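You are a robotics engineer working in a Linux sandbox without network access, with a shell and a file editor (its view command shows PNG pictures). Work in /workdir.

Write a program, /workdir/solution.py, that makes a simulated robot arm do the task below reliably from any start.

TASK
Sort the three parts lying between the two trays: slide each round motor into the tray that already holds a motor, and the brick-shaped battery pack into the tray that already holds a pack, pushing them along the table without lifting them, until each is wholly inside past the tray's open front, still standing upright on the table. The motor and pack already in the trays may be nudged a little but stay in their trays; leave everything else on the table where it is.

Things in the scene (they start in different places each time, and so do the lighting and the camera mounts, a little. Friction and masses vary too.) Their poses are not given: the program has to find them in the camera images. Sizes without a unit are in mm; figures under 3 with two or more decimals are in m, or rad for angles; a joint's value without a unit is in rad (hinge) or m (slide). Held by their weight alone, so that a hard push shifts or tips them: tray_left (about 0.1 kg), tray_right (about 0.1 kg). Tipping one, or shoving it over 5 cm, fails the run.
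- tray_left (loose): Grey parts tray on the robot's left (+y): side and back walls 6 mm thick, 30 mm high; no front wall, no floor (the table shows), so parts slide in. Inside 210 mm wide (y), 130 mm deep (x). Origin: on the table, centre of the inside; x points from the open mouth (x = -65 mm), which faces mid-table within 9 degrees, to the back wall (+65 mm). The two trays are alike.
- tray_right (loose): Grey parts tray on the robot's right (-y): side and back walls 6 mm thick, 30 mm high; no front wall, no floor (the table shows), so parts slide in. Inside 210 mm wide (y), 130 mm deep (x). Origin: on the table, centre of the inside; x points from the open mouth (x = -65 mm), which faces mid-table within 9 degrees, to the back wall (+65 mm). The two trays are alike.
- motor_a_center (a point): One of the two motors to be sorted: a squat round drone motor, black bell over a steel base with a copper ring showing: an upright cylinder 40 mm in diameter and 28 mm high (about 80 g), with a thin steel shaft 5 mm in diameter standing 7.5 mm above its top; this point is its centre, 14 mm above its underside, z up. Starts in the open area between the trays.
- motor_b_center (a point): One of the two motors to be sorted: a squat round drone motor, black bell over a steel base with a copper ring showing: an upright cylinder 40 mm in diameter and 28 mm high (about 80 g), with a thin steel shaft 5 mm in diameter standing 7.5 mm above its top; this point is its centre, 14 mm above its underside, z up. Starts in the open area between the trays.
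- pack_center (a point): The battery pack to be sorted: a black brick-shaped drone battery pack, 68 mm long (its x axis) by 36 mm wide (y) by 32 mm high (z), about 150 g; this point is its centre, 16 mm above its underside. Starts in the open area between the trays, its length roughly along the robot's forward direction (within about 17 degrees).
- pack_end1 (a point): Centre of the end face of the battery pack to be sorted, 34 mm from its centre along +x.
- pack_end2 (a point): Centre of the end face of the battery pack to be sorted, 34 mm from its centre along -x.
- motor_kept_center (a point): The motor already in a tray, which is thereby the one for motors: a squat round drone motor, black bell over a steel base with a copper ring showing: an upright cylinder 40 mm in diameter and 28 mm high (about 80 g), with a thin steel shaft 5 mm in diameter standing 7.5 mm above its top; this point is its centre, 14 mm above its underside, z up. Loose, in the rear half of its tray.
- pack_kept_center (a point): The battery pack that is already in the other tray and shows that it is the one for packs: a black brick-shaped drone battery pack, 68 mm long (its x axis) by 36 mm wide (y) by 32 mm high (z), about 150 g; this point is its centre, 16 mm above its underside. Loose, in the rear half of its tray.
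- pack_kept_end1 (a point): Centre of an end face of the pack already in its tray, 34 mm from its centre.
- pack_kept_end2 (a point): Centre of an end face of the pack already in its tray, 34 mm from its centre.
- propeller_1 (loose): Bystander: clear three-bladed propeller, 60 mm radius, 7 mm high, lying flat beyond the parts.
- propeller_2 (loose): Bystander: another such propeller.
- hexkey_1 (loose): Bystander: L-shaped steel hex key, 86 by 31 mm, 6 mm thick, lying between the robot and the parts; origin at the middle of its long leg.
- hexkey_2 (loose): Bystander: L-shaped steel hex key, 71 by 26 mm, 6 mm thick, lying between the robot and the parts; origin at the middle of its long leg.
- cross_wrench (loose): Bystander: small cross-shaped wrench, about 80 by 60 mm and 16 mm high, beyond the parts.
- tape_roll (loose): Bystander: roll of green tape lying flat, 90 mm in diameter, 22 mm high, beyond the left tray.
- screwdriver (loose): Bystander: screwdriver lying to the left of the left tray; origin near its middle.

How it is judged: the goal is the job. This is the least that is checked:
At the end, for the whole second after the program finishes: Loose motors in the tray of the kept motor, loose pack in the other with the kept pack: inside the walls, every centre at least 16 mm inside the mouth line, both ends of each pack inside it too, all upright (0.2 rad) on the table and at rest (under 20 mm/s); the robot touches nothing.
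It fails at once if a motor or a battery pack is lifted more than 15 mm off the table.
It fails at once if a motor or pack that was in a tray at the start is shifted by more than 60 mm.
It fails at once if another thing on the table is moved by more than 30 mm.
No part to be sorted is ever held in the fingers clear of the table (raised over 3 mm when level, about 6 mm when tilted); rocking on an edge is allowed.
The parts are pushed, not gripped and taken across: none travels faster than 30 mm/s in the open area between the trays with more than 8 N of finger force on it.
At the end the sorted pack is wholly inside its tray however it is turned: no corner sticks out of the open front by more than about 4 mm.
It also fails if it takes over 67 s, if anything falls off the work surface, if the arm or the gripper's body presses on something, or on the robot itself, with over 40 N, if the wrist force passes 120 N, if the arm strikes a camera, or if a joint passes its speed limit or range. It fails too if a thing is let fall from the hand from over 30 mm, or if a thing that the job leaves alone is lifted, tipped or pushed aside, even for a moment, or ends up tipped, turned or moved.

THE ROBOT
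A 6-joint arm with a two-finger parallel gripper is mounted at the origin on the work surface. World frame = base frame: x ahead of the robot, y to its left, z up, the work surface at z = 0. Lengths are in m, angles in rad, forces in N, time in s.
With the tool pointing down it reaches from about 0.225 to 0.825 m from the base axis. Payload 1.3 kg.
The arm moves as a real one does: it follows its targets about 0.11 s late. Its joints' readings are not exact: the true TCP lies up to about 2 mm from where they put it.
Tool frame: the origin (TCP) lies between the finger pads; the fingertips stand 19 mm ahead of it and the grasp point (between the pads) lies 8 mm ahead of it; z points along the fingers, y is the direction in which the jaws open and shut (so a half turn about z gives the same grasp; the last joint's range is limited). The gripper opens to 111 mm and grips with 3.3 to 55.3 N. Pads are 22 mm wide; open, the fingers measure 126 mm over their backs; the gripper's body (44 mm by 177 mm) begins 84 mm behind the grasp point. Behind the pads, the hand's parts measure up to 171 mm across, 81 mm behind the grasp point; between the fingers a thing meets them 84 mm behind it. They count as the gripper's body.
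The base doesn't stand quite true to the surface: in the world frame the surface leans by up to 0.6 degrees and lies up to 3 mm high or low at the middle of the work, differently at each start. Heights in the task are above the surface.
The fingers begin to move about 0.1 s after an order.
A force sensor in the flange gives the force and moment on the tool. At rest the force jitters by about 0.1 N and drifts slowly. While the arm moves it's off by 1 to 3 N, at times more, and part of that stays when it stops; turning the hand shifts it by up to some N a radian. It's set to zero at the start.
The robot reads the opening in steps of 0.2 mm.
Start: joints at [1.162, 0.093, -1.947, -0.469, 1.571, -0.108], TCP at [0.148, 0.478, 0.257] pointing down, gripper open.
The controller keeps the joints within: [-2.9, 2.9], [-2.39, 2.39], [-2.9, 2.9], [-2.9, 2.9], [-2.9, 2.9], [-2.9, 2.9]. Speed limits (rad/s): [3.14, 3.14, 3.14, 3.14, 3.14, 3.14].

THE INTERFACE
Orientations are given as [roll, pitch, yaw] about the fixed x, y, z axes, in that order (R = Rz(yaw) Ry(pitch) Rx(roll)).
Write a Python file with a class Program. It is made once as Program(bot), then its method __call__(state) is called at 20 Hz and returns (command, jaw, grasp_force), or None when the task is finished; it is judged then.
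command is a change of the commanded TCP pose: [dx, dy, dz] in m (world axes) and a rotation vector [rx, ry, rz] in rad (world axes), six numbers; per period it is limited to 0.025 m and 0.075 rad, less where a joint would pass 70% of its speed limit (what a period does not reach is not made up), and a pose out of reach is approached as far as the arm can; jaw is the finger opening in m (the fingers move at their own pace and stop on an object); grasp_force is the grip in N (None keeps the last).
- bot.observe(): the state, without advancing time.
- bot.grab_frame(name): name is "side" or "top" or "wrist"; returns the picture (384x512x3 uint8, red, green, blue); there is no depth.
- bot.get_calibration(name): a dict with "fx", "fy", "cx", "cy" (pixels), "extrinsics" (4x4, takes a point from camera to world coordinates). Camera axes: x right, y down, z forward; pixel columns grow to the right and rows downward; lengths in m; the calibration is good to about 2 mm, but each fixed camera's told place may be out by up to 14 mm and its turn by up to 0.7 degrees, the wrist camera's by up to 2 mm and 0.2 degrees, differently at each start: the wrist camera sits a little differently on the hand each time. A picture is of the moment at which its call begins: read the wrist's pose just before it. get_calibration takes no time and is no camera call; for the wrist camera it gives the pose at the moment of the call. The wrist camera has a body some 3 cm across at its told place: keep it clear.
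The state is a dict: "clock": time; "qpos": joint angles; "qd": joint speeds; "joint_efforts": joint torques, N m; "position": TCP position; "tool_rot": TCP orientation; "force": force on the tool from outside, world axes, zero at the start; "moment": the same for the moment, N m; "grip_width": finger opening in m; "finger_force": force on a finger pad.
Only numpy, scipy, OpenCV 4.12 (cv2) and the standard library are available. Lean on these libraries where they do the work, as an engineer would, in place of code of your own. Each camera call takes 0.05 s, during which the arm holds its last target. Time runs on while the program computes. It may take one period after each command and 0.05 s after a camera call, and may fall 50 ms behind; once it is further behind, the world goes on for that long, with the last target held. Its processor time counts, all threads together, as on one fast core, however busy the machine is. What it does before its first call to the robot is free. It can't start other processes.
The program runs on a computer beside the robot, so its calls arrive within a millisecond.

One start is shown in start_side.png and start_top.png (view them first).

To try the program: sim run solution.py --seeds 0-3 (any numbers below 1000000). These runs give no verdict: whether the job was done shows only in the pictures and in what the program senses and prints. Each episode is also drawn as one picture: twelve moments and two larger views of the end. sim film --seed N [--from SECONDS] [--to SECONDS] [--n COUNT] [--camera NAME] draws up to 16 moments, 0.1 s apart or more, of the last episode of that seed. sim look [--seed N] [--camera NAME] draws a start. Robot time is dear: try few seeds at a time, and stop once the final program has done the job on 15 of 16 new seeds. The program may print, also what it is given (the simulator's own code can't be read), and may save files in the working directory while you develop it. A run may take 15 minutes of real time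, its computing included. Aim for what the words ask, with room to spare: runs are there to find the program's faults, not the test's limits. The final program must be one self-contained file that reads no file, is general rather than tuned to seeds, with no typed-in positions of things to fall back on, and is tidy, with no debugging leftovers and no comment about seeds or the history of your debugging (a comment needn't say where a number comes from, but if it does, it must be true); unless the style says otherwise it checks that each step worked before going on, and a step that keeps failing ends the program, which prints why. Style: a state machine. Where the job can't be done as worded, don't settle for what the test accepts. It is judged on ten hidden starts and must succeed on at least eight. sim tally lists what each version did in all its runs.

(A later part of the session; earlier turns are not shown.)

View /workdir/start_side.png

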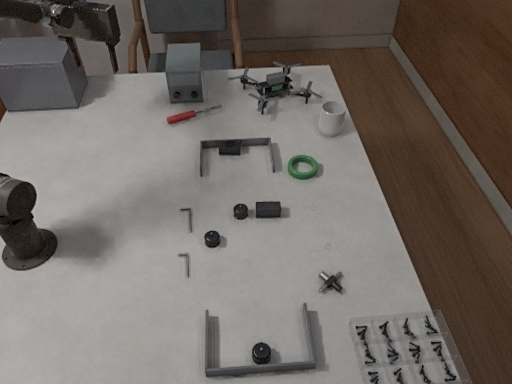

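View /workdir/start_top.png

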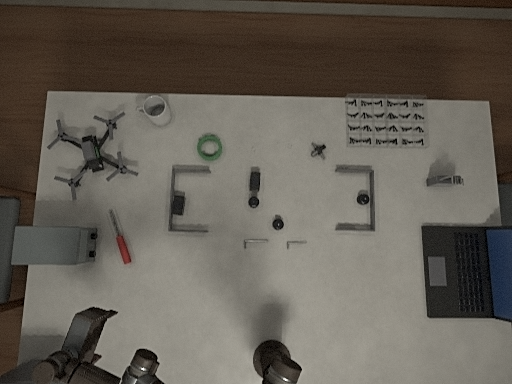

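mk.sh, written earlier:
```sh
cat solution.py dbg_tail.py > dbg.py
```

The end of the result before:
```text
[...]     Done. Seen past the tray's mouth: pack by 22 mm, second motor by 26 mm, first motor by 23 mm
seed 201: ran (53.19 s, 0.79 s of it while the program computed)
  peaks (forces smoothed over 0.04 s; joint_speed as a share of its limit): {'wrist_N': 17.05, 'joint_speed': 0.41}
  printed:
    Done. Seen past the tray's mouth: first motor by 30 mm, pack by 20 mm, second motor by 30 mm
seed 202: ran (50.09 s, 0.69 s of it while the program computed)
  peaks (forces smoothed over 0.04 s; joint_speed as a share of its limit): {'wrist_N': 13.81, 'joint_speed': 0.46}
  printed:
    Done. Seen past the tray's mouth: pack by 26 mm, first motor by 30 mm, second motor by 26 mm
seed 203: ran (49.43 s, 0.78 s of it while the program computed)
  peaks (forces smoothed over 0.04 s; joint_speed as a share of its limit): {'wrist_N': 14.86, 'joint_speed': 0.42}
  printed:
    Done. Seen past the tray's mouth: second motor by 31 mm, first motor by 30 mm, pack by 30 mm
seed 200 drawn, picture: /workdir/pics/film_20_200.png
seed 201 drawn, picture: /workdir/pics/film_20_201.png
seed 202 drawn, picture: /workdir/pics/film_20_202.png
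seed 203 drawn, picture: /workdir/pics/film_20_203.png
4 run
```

```bash
cd /workdir; cat > chk.py <<'E'
import sys,glob,subprocess,cv2,numpy as np
out=[]
for s in sys.argv[1:]:
    f=sorted(glob.glob(f'pics/film_*_{s}.png'),key=lambda n:int(n.split('_')[1]))[-1]
    a=cv2.imread(subprocess.check_output(['sim','look','--seed',s,'--camera','top'],text=True).split()[-1],0)
    F=cv2.imread(f);e=F[-450:,600:];w=F[-450:,:600]
    a=cv2.resize(a,(1500,1125),interpolation=cv2.INTER_CUBIC);e=cv2.resize(cv2.cvtColor(e,cv2.COLOR_BGR2GRAY),(1500,1125),interpolation=cv2.INTER_CUBIC)
    e=np.uint8(np.clip(e*(np.median(a[700:800,900:1100])/np.median(e[700:800,900:1100])),0,255))
    o=cv2.convertScaleAbs(np.dstack([e,e,a])[370:790,440:1180],alpha=1.4).copy();cv2.putText(o,s,(5,25),0,.9,(0,255,255),2)
    out.append(np.hstack([o,cv2.resize(w[:290,110:530],(280,193)).repeat(1,0).copy() if 0 else cv2.copyMakeBorder(cv2.resize(w[:300,110:530],(280,200)),0,220,0,0,0)]))
cv2.imwrite('m.png',np.vstack([np.hstack(out[i:i+2]) for i in range(0,len(out),2)]))
E
python3 chk.py 200 201 202 203
```

View /workdir/m.png

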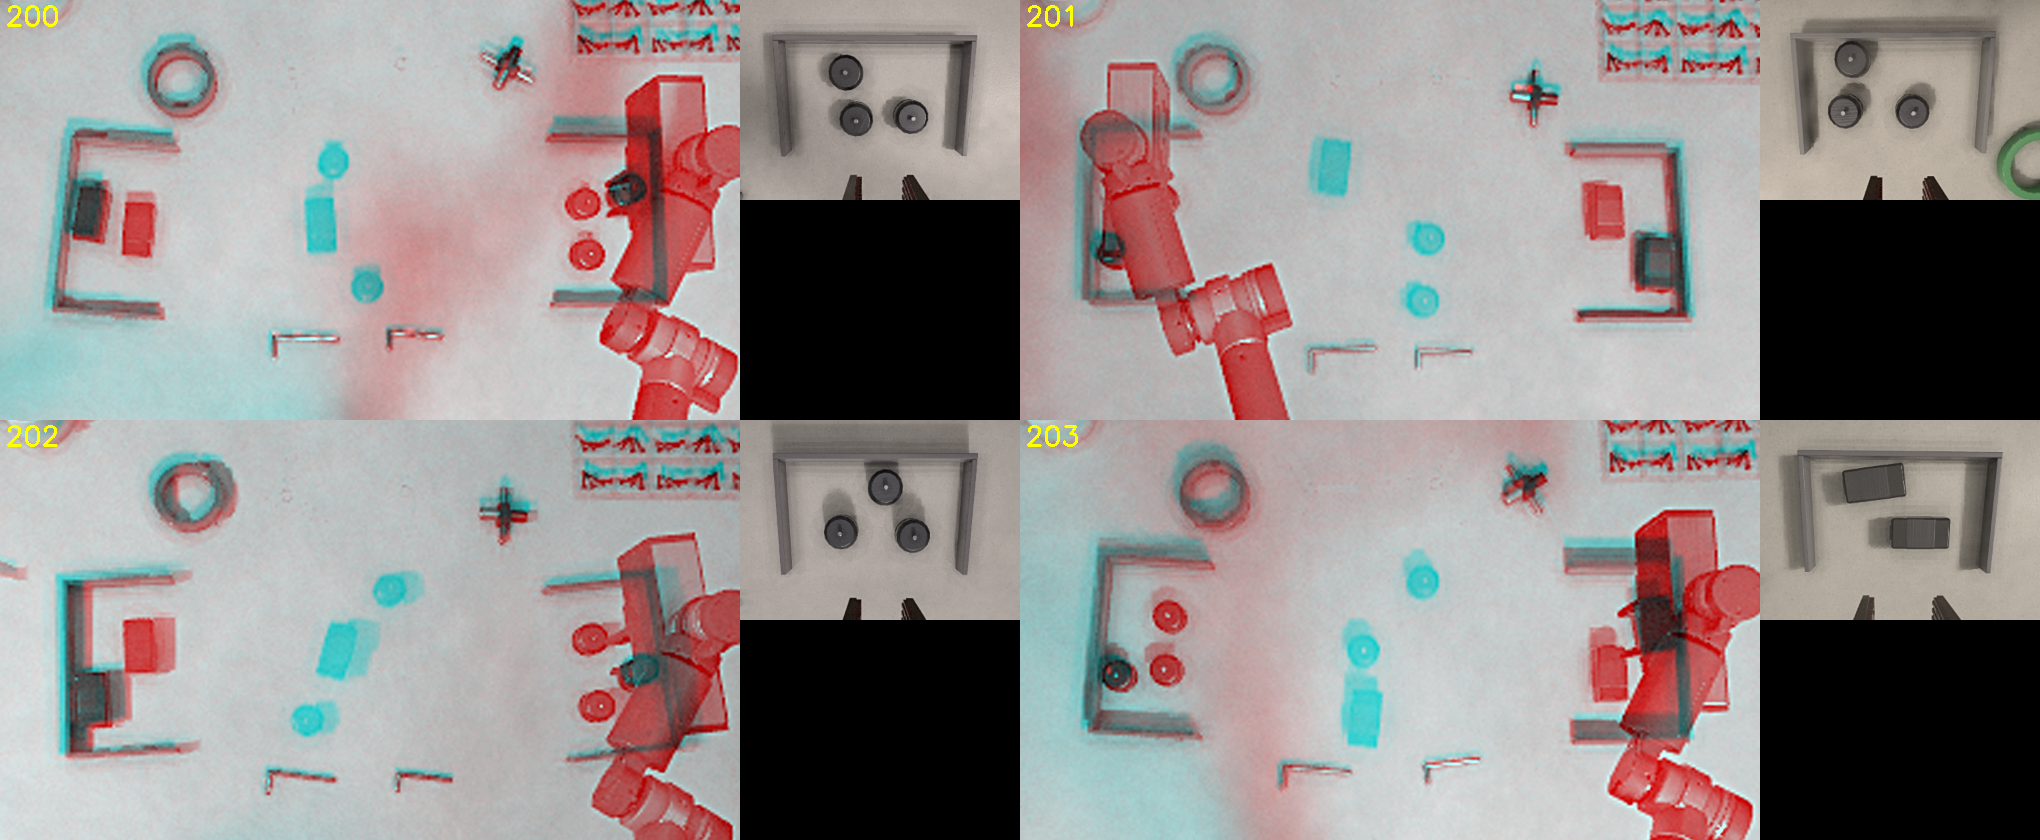

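```bash
cd /workdir; python3 - <<'E'
s=open('chk.py').read()
s=s.replace("    e=np.uint8(","""    sf=cv2.SIFT_create();k1,d1=sf.detectAndCompute(a,None);k2,d2=sf.detectAndCompute(e,None)
    m=[x for x,y in cv2.BFMatcher().knnMatch(d2,d1,k=2) if x.distance<.7*y.distance]
    M,_=cv2.estimateAffine2D(np.float32([k2[x.queryIdx].pt for x in m]),np.float32([k1[x.trainIdx].pt for x in m]),ransacReprojThreshold=2);e=cv2.warpAffine(e,M,(1500,1125))
    e=np.uint8(""")
open('chk.py','w').write(s)
E
sim run solution.py --seeds 204-209 | grep -v -e drawn -e printed; python3 chk.py 202 203 204 205 206 207 208 209
```

View /workdir/m.png

```text
seed 204: ran (51.61 s, 0.71 s of it while the program computed)
  peaks (forces smoothed over 0.04 s; joint_speed as a share of its limit): {'wrist_N': 15.73, 'joint_speed': 0.48}
    Done. Seen past the tray's mouth: pack by 28 mm, second motor by 26 mm, first motor by 30 mm
seed 205: ran (47.93 s, 0.88 s of it while the program computed)
  peaks (forces smoothed over 0.04 s; joint_speed as a share of its limit): {'wrist_N': 13.08, 'joint_speed': 0.39}
    Done. Seen past the tray's mouth: first motor by 30 mm, second motor by 29 mm, pack by 21 mm
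seed 206: ran (50.0 s, 0.8 s of it while the program computed)
  peaks (forces smoothed over 0.04 s; joint_speed as a share of its limit): {'wrist_N': 13.1, 'joint_speed': 0.46}
    Done. Seen past the tray's mouth: pack by 22 mm, first motor by 32 mm, second motor by 29 mm
seed 207: ran (50.08 s, 0.78 s of it while the program computed)
  peaks (forces smoothed over 0.04 s; joint_speed as a share of its limit): {'wrist_N': 13.21, 'joint_speed': 0.4}
    Done. Seen past the tray's mouth: second motor by 31 mm, first motor by 32 mm, pack by 22 mm
seed 208: ran (48.11 s, 0.71 s of it while the program computed)
  peaks (forces smoothed over 0.04 s; joint_speed as a share of its limit): {'wrist_N': 14.72, 'joint_speed': 0.41}
    Done. Seen past the tray's mouth: pack by 32 mm, first motor by 26 mm, second motor by 23 mm
seed 209: ran (48.94 s, 0.74 s of it while the program computed)
  peaks (forces smoothed over 0.04 s; joint_speed as a share of its limit): {'wrist_N': 16.75, 'joint_speed': 0.46}
    Done. Seen past the tray's mouth: first motor by 24 mm, pack by 32 mm, second motor by 27 mm
6 run
```

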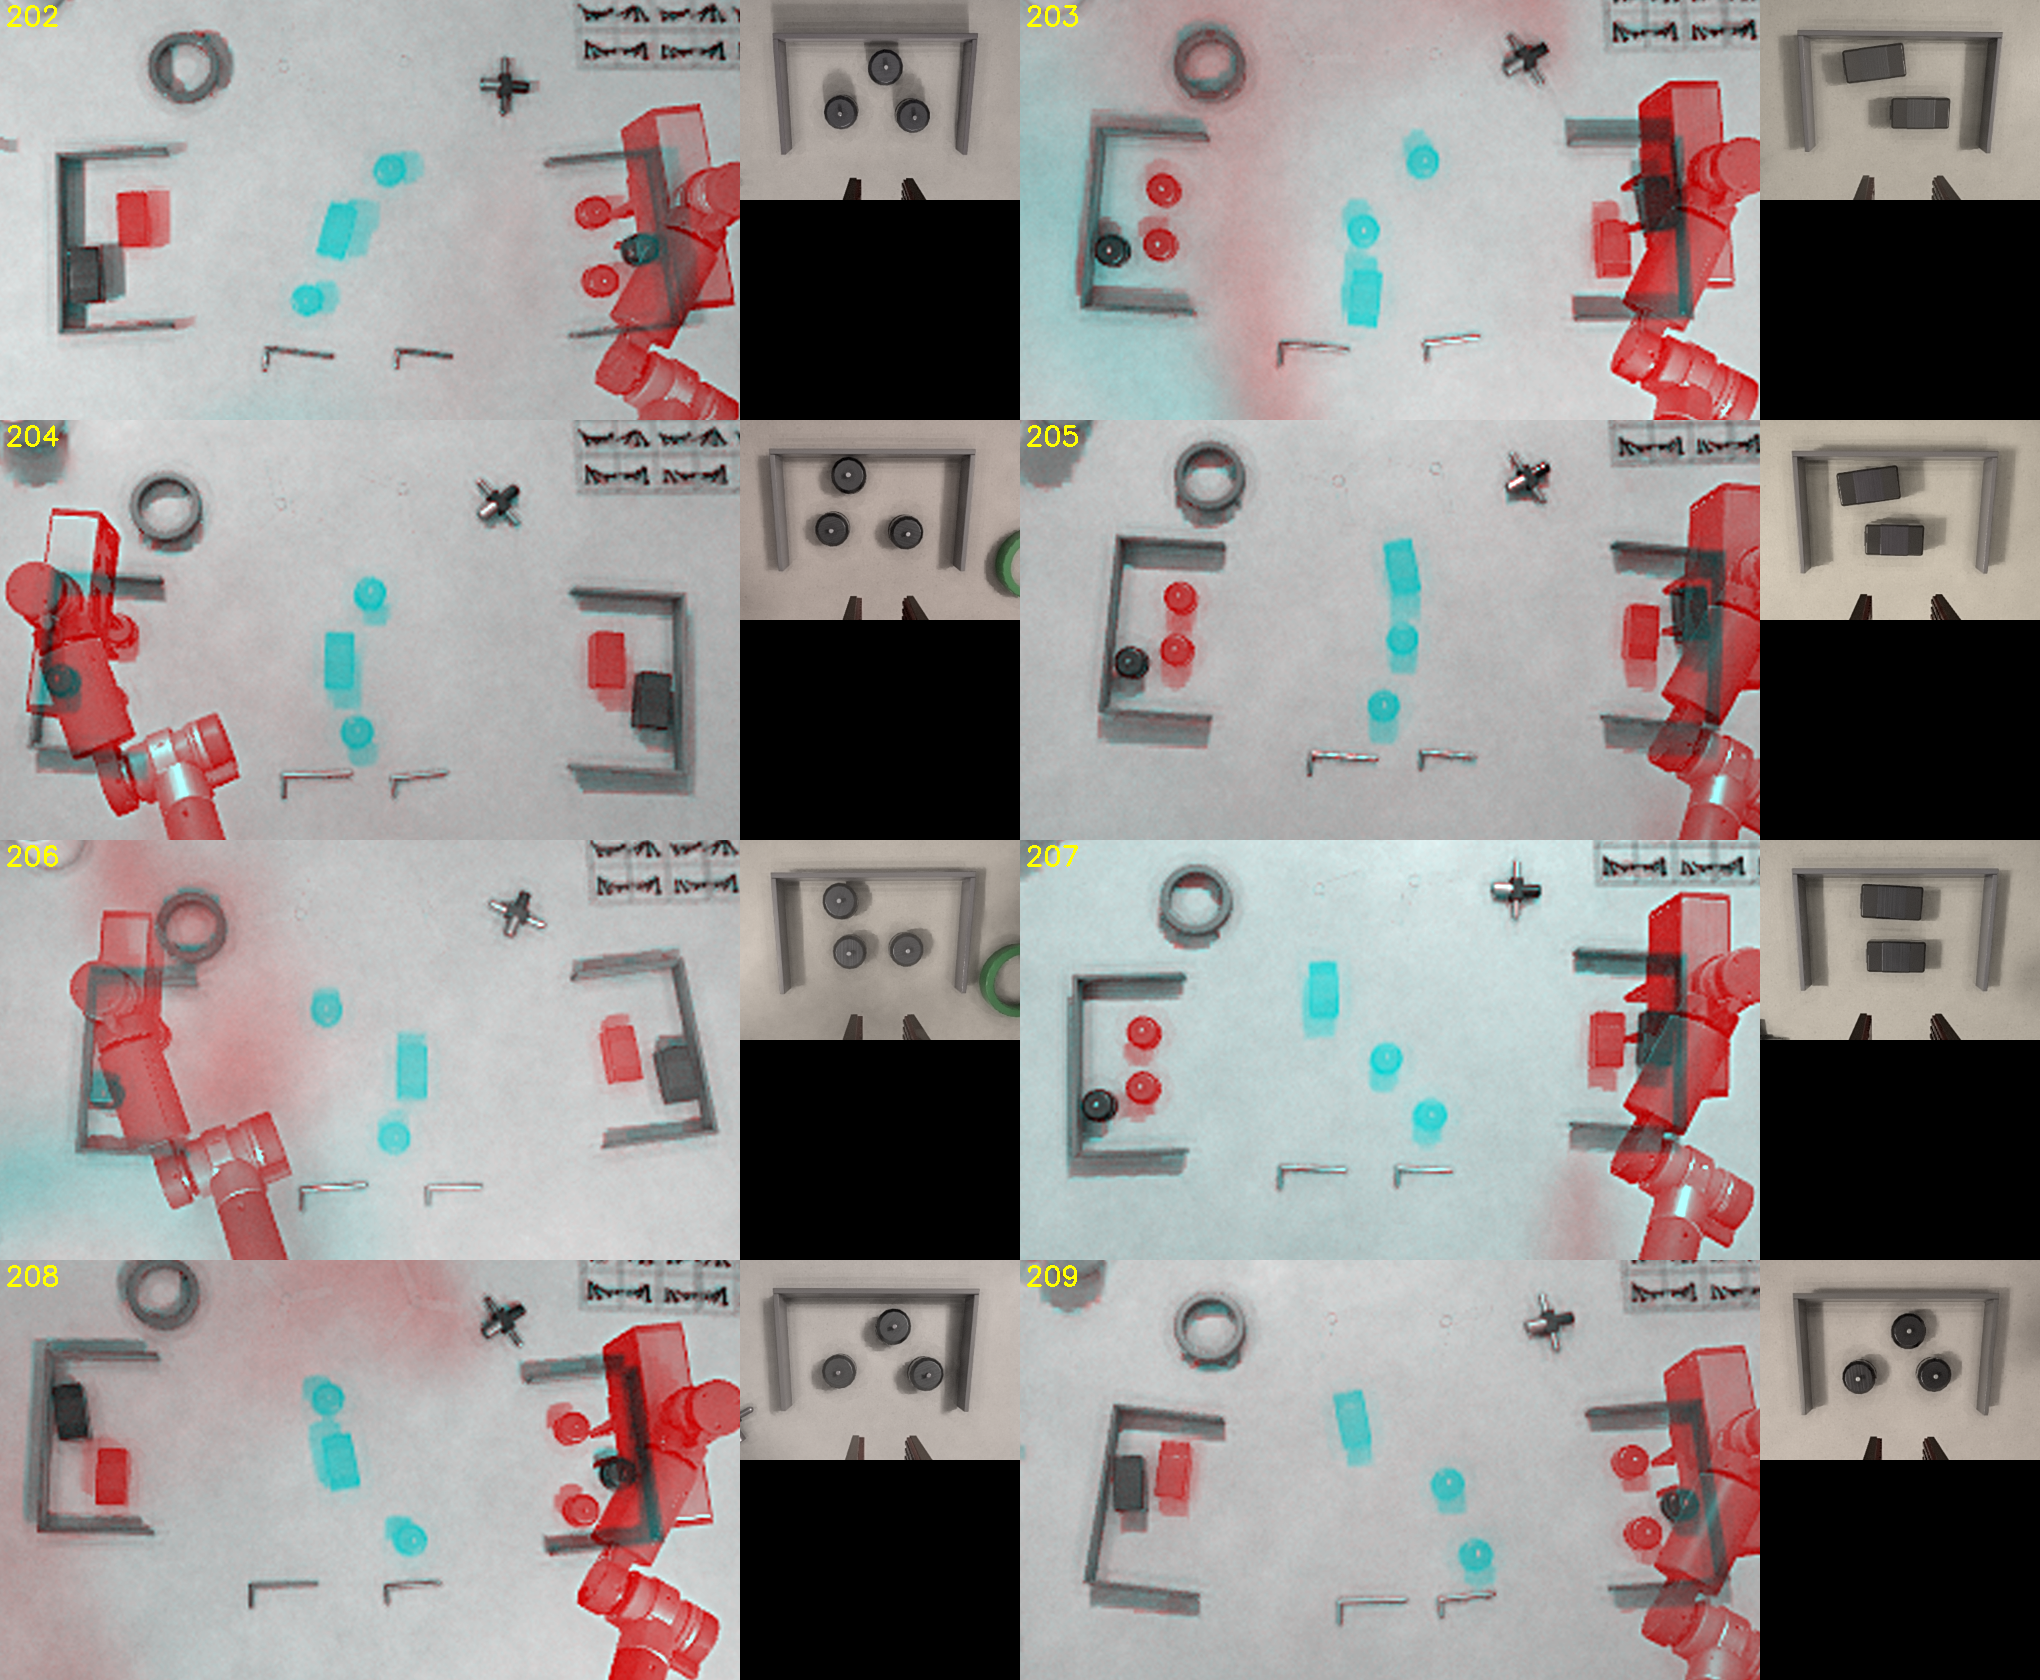

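```bash
cd /workdir; sim run solution.py --seeds 210-215 | grep -v -e drawn -e printed; python3 chk.py 200 201 210 211 212 213 214 215; sim tally
```

View /workdir/m.png

```text
seed 210: ran (51.65 s, 0.7 s of it while the program computed)
  peaks (forces smoothed over 0.04 s; joint_speed as a share of its limit): {'wrist_N': 14.83, 'joint_speed': 0.47}
    Done. Seen past the tray's mouth: pack by 22 mm, second motor by 29 mm, first motor by 27 mm
seed 211: ran (49.08 s, 0.88 s of it while the program computed)
  peaks (forces smoothed over 0.04 s; joint_speed as a share of its limit): {'wrist_N': 17.41, 'joint_speed': 0.41}
    Done. Seen past the tray's mouth: first motor by 30 mm, pack by 21 mm, second motor by 31 mm
seed 212: ran (48.83 s, 0.72 s of it while the program computed)
  peaks (forces smoothed over 0.04 s; joint_speed as a share of its limit): {'wrist_N': 13.98, 'joint_speed': 0.41}
    Done. Seen past the tray's mouth: pack by 23 mm, first motor by 35 mm, second motor by 32 mm
seed 213: ran (48.5 s, 0.75 s of it while the program computed)
  peaks (forces smoothed over 0.04 s; joint_speed as a share of its limit): {'wrist_N': 10.69, 'joint_speed': 0.45}
    Done. Seen past the tray's mouth: pack by 22 mm, first motor by 29 mm, second motor by 30 mm
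seed 214: ran (46.28 s, 0.78 s of it while the program computed)
  peaks (forces smoothed over 0.04 s; joint_speed as a share of its limit): {'wrist_N': 14.99, 'joint_speed': 0.42}
    Done. Seen past the tray's mouth: second motor by 27 mm, first motor by 26 mm, pack by 22 mm
seed 215: ran (53.7 s, 0.85 s of it while the program computed)
  peaks (forces smoothed over 0.04 s; joint_speed as a share of its limit): {'wrist_N': 19.35, 'joint_speed': 0.47}
    Done. Seen past the tray's mouth: first motor by 26 mm, pack by 29 mm, second motor by 27 mm
6 run
version 1, probe.py: 1 runs, on seeds 7; peak wrist force 3 N, highest fall 0 mm, largest shift of a thing to be left alone 0 mm
version 2, dbg.py: 1 runs, on seeds 7; peak wrist force 12 N, highest fall 0 mm, largest shift of a thing to be left alone 0 mm
version 3, dbg.py: 5 runs, on seeds 2-6; peak wrist force 18 N, highest fall 0 mm, largest shift of a thing to be left alone 0 mm
version 4, dbg.py: 2 runs, on seeds 5,20; peak wrist force 16 N, highest fall 0 mm, largest shift of a thing to be left alone 0 mm
version 5, f1.py: 1 runs, on seeds 23; peak wrist force 11 N, highest fall 0 mm, largest shift of a thing to be left alone 0 mm
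version 6, f2.py: 1 runs, on seeds 27; peak wrist force 10 N, highest fall 0 mm, largest shift of a thing to be left alone 0 mm
version 7, solution.py: 4 runs, on seeds 100-103; peak wrist force 17 N, highest fall 0 mm, largest shift of a thing to be left alone 0 mm
version 8, f3.py: 1 runs, on seeds 103; peak wrist force 8 N, highest fall 0 mm, largest shift of a thing to be left alone 0 mm
version 9, solution.py as it stands: 16 runs, on seeds 200-215; peak wrist force 19 N, highest fall 0 mm, largest shift of a thing to be left alone 0 mm
```

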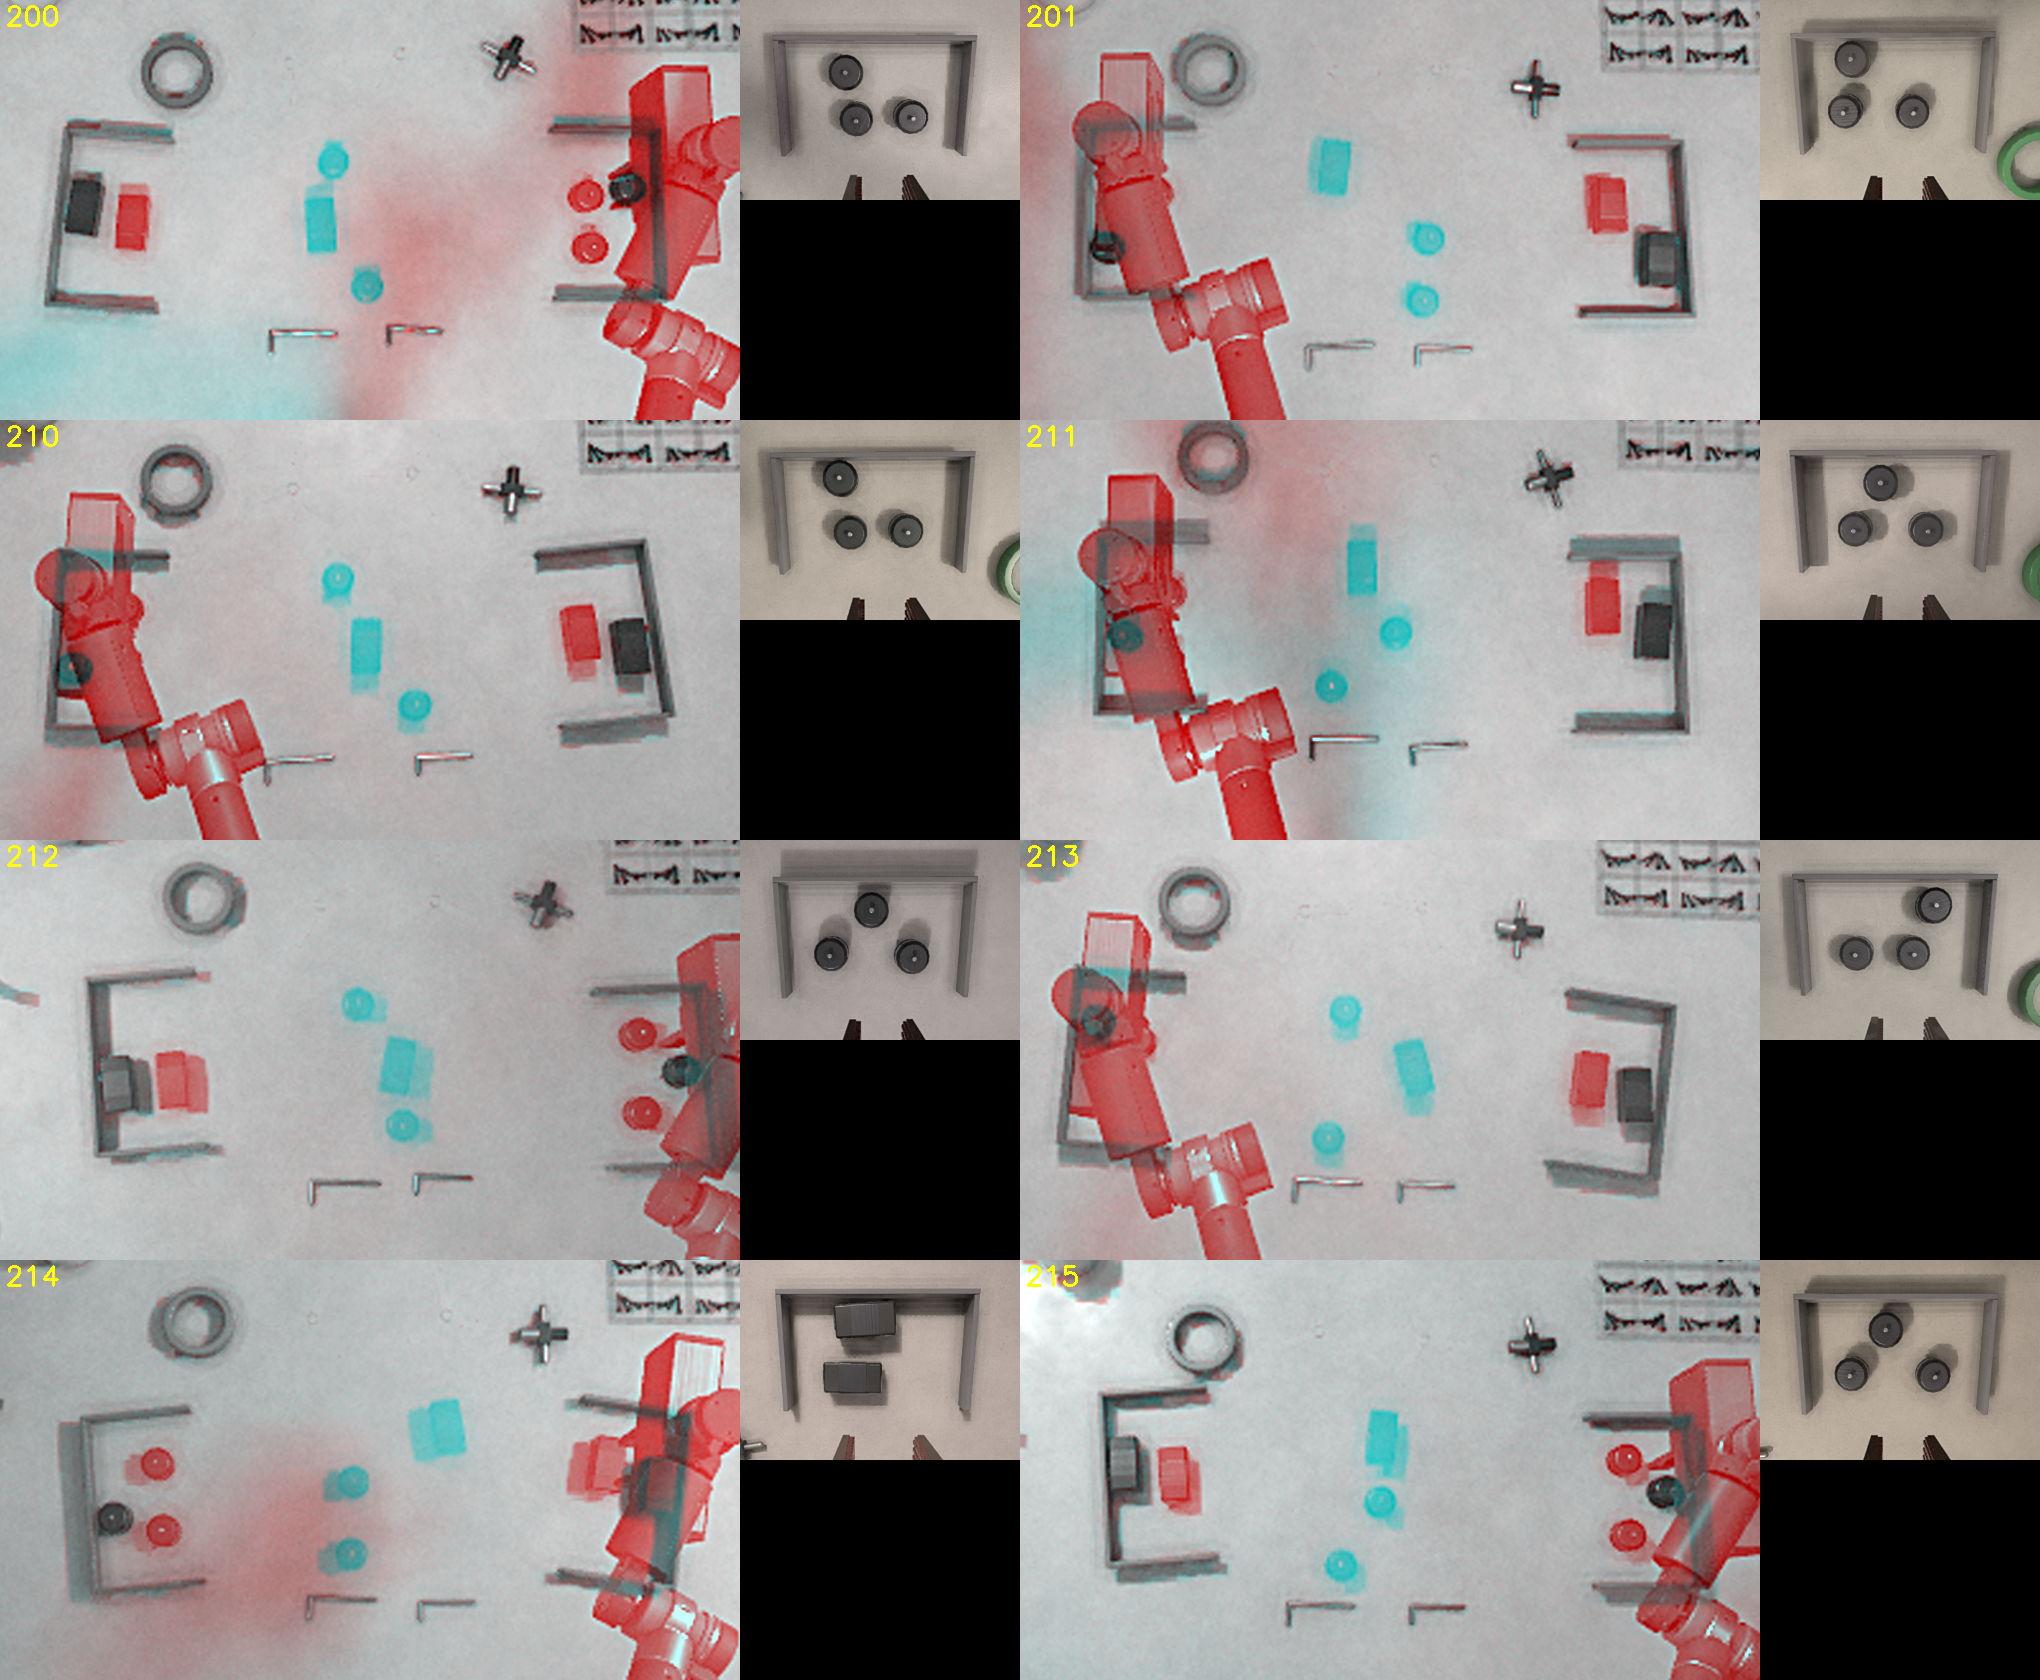

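```bash
cd /workdir; rm -rf d dbg*.py f[123].py t[1-5].py probe.py viz.py show.py chk.py mk.sh m.png m2.png __pycache__; ls; grep -n -i -E "seed|debug|pickle|open\(" solution.py; sim tally | tail -1
```

```text
pics
solution.py
start_side.png
start_top.png
version 9, solution.py as it stands: 16 runs, on seeds 200-215; peak wrist force 19 N, highest fall 0 mm, largest shift of a thing to be left alone 0 mm
```

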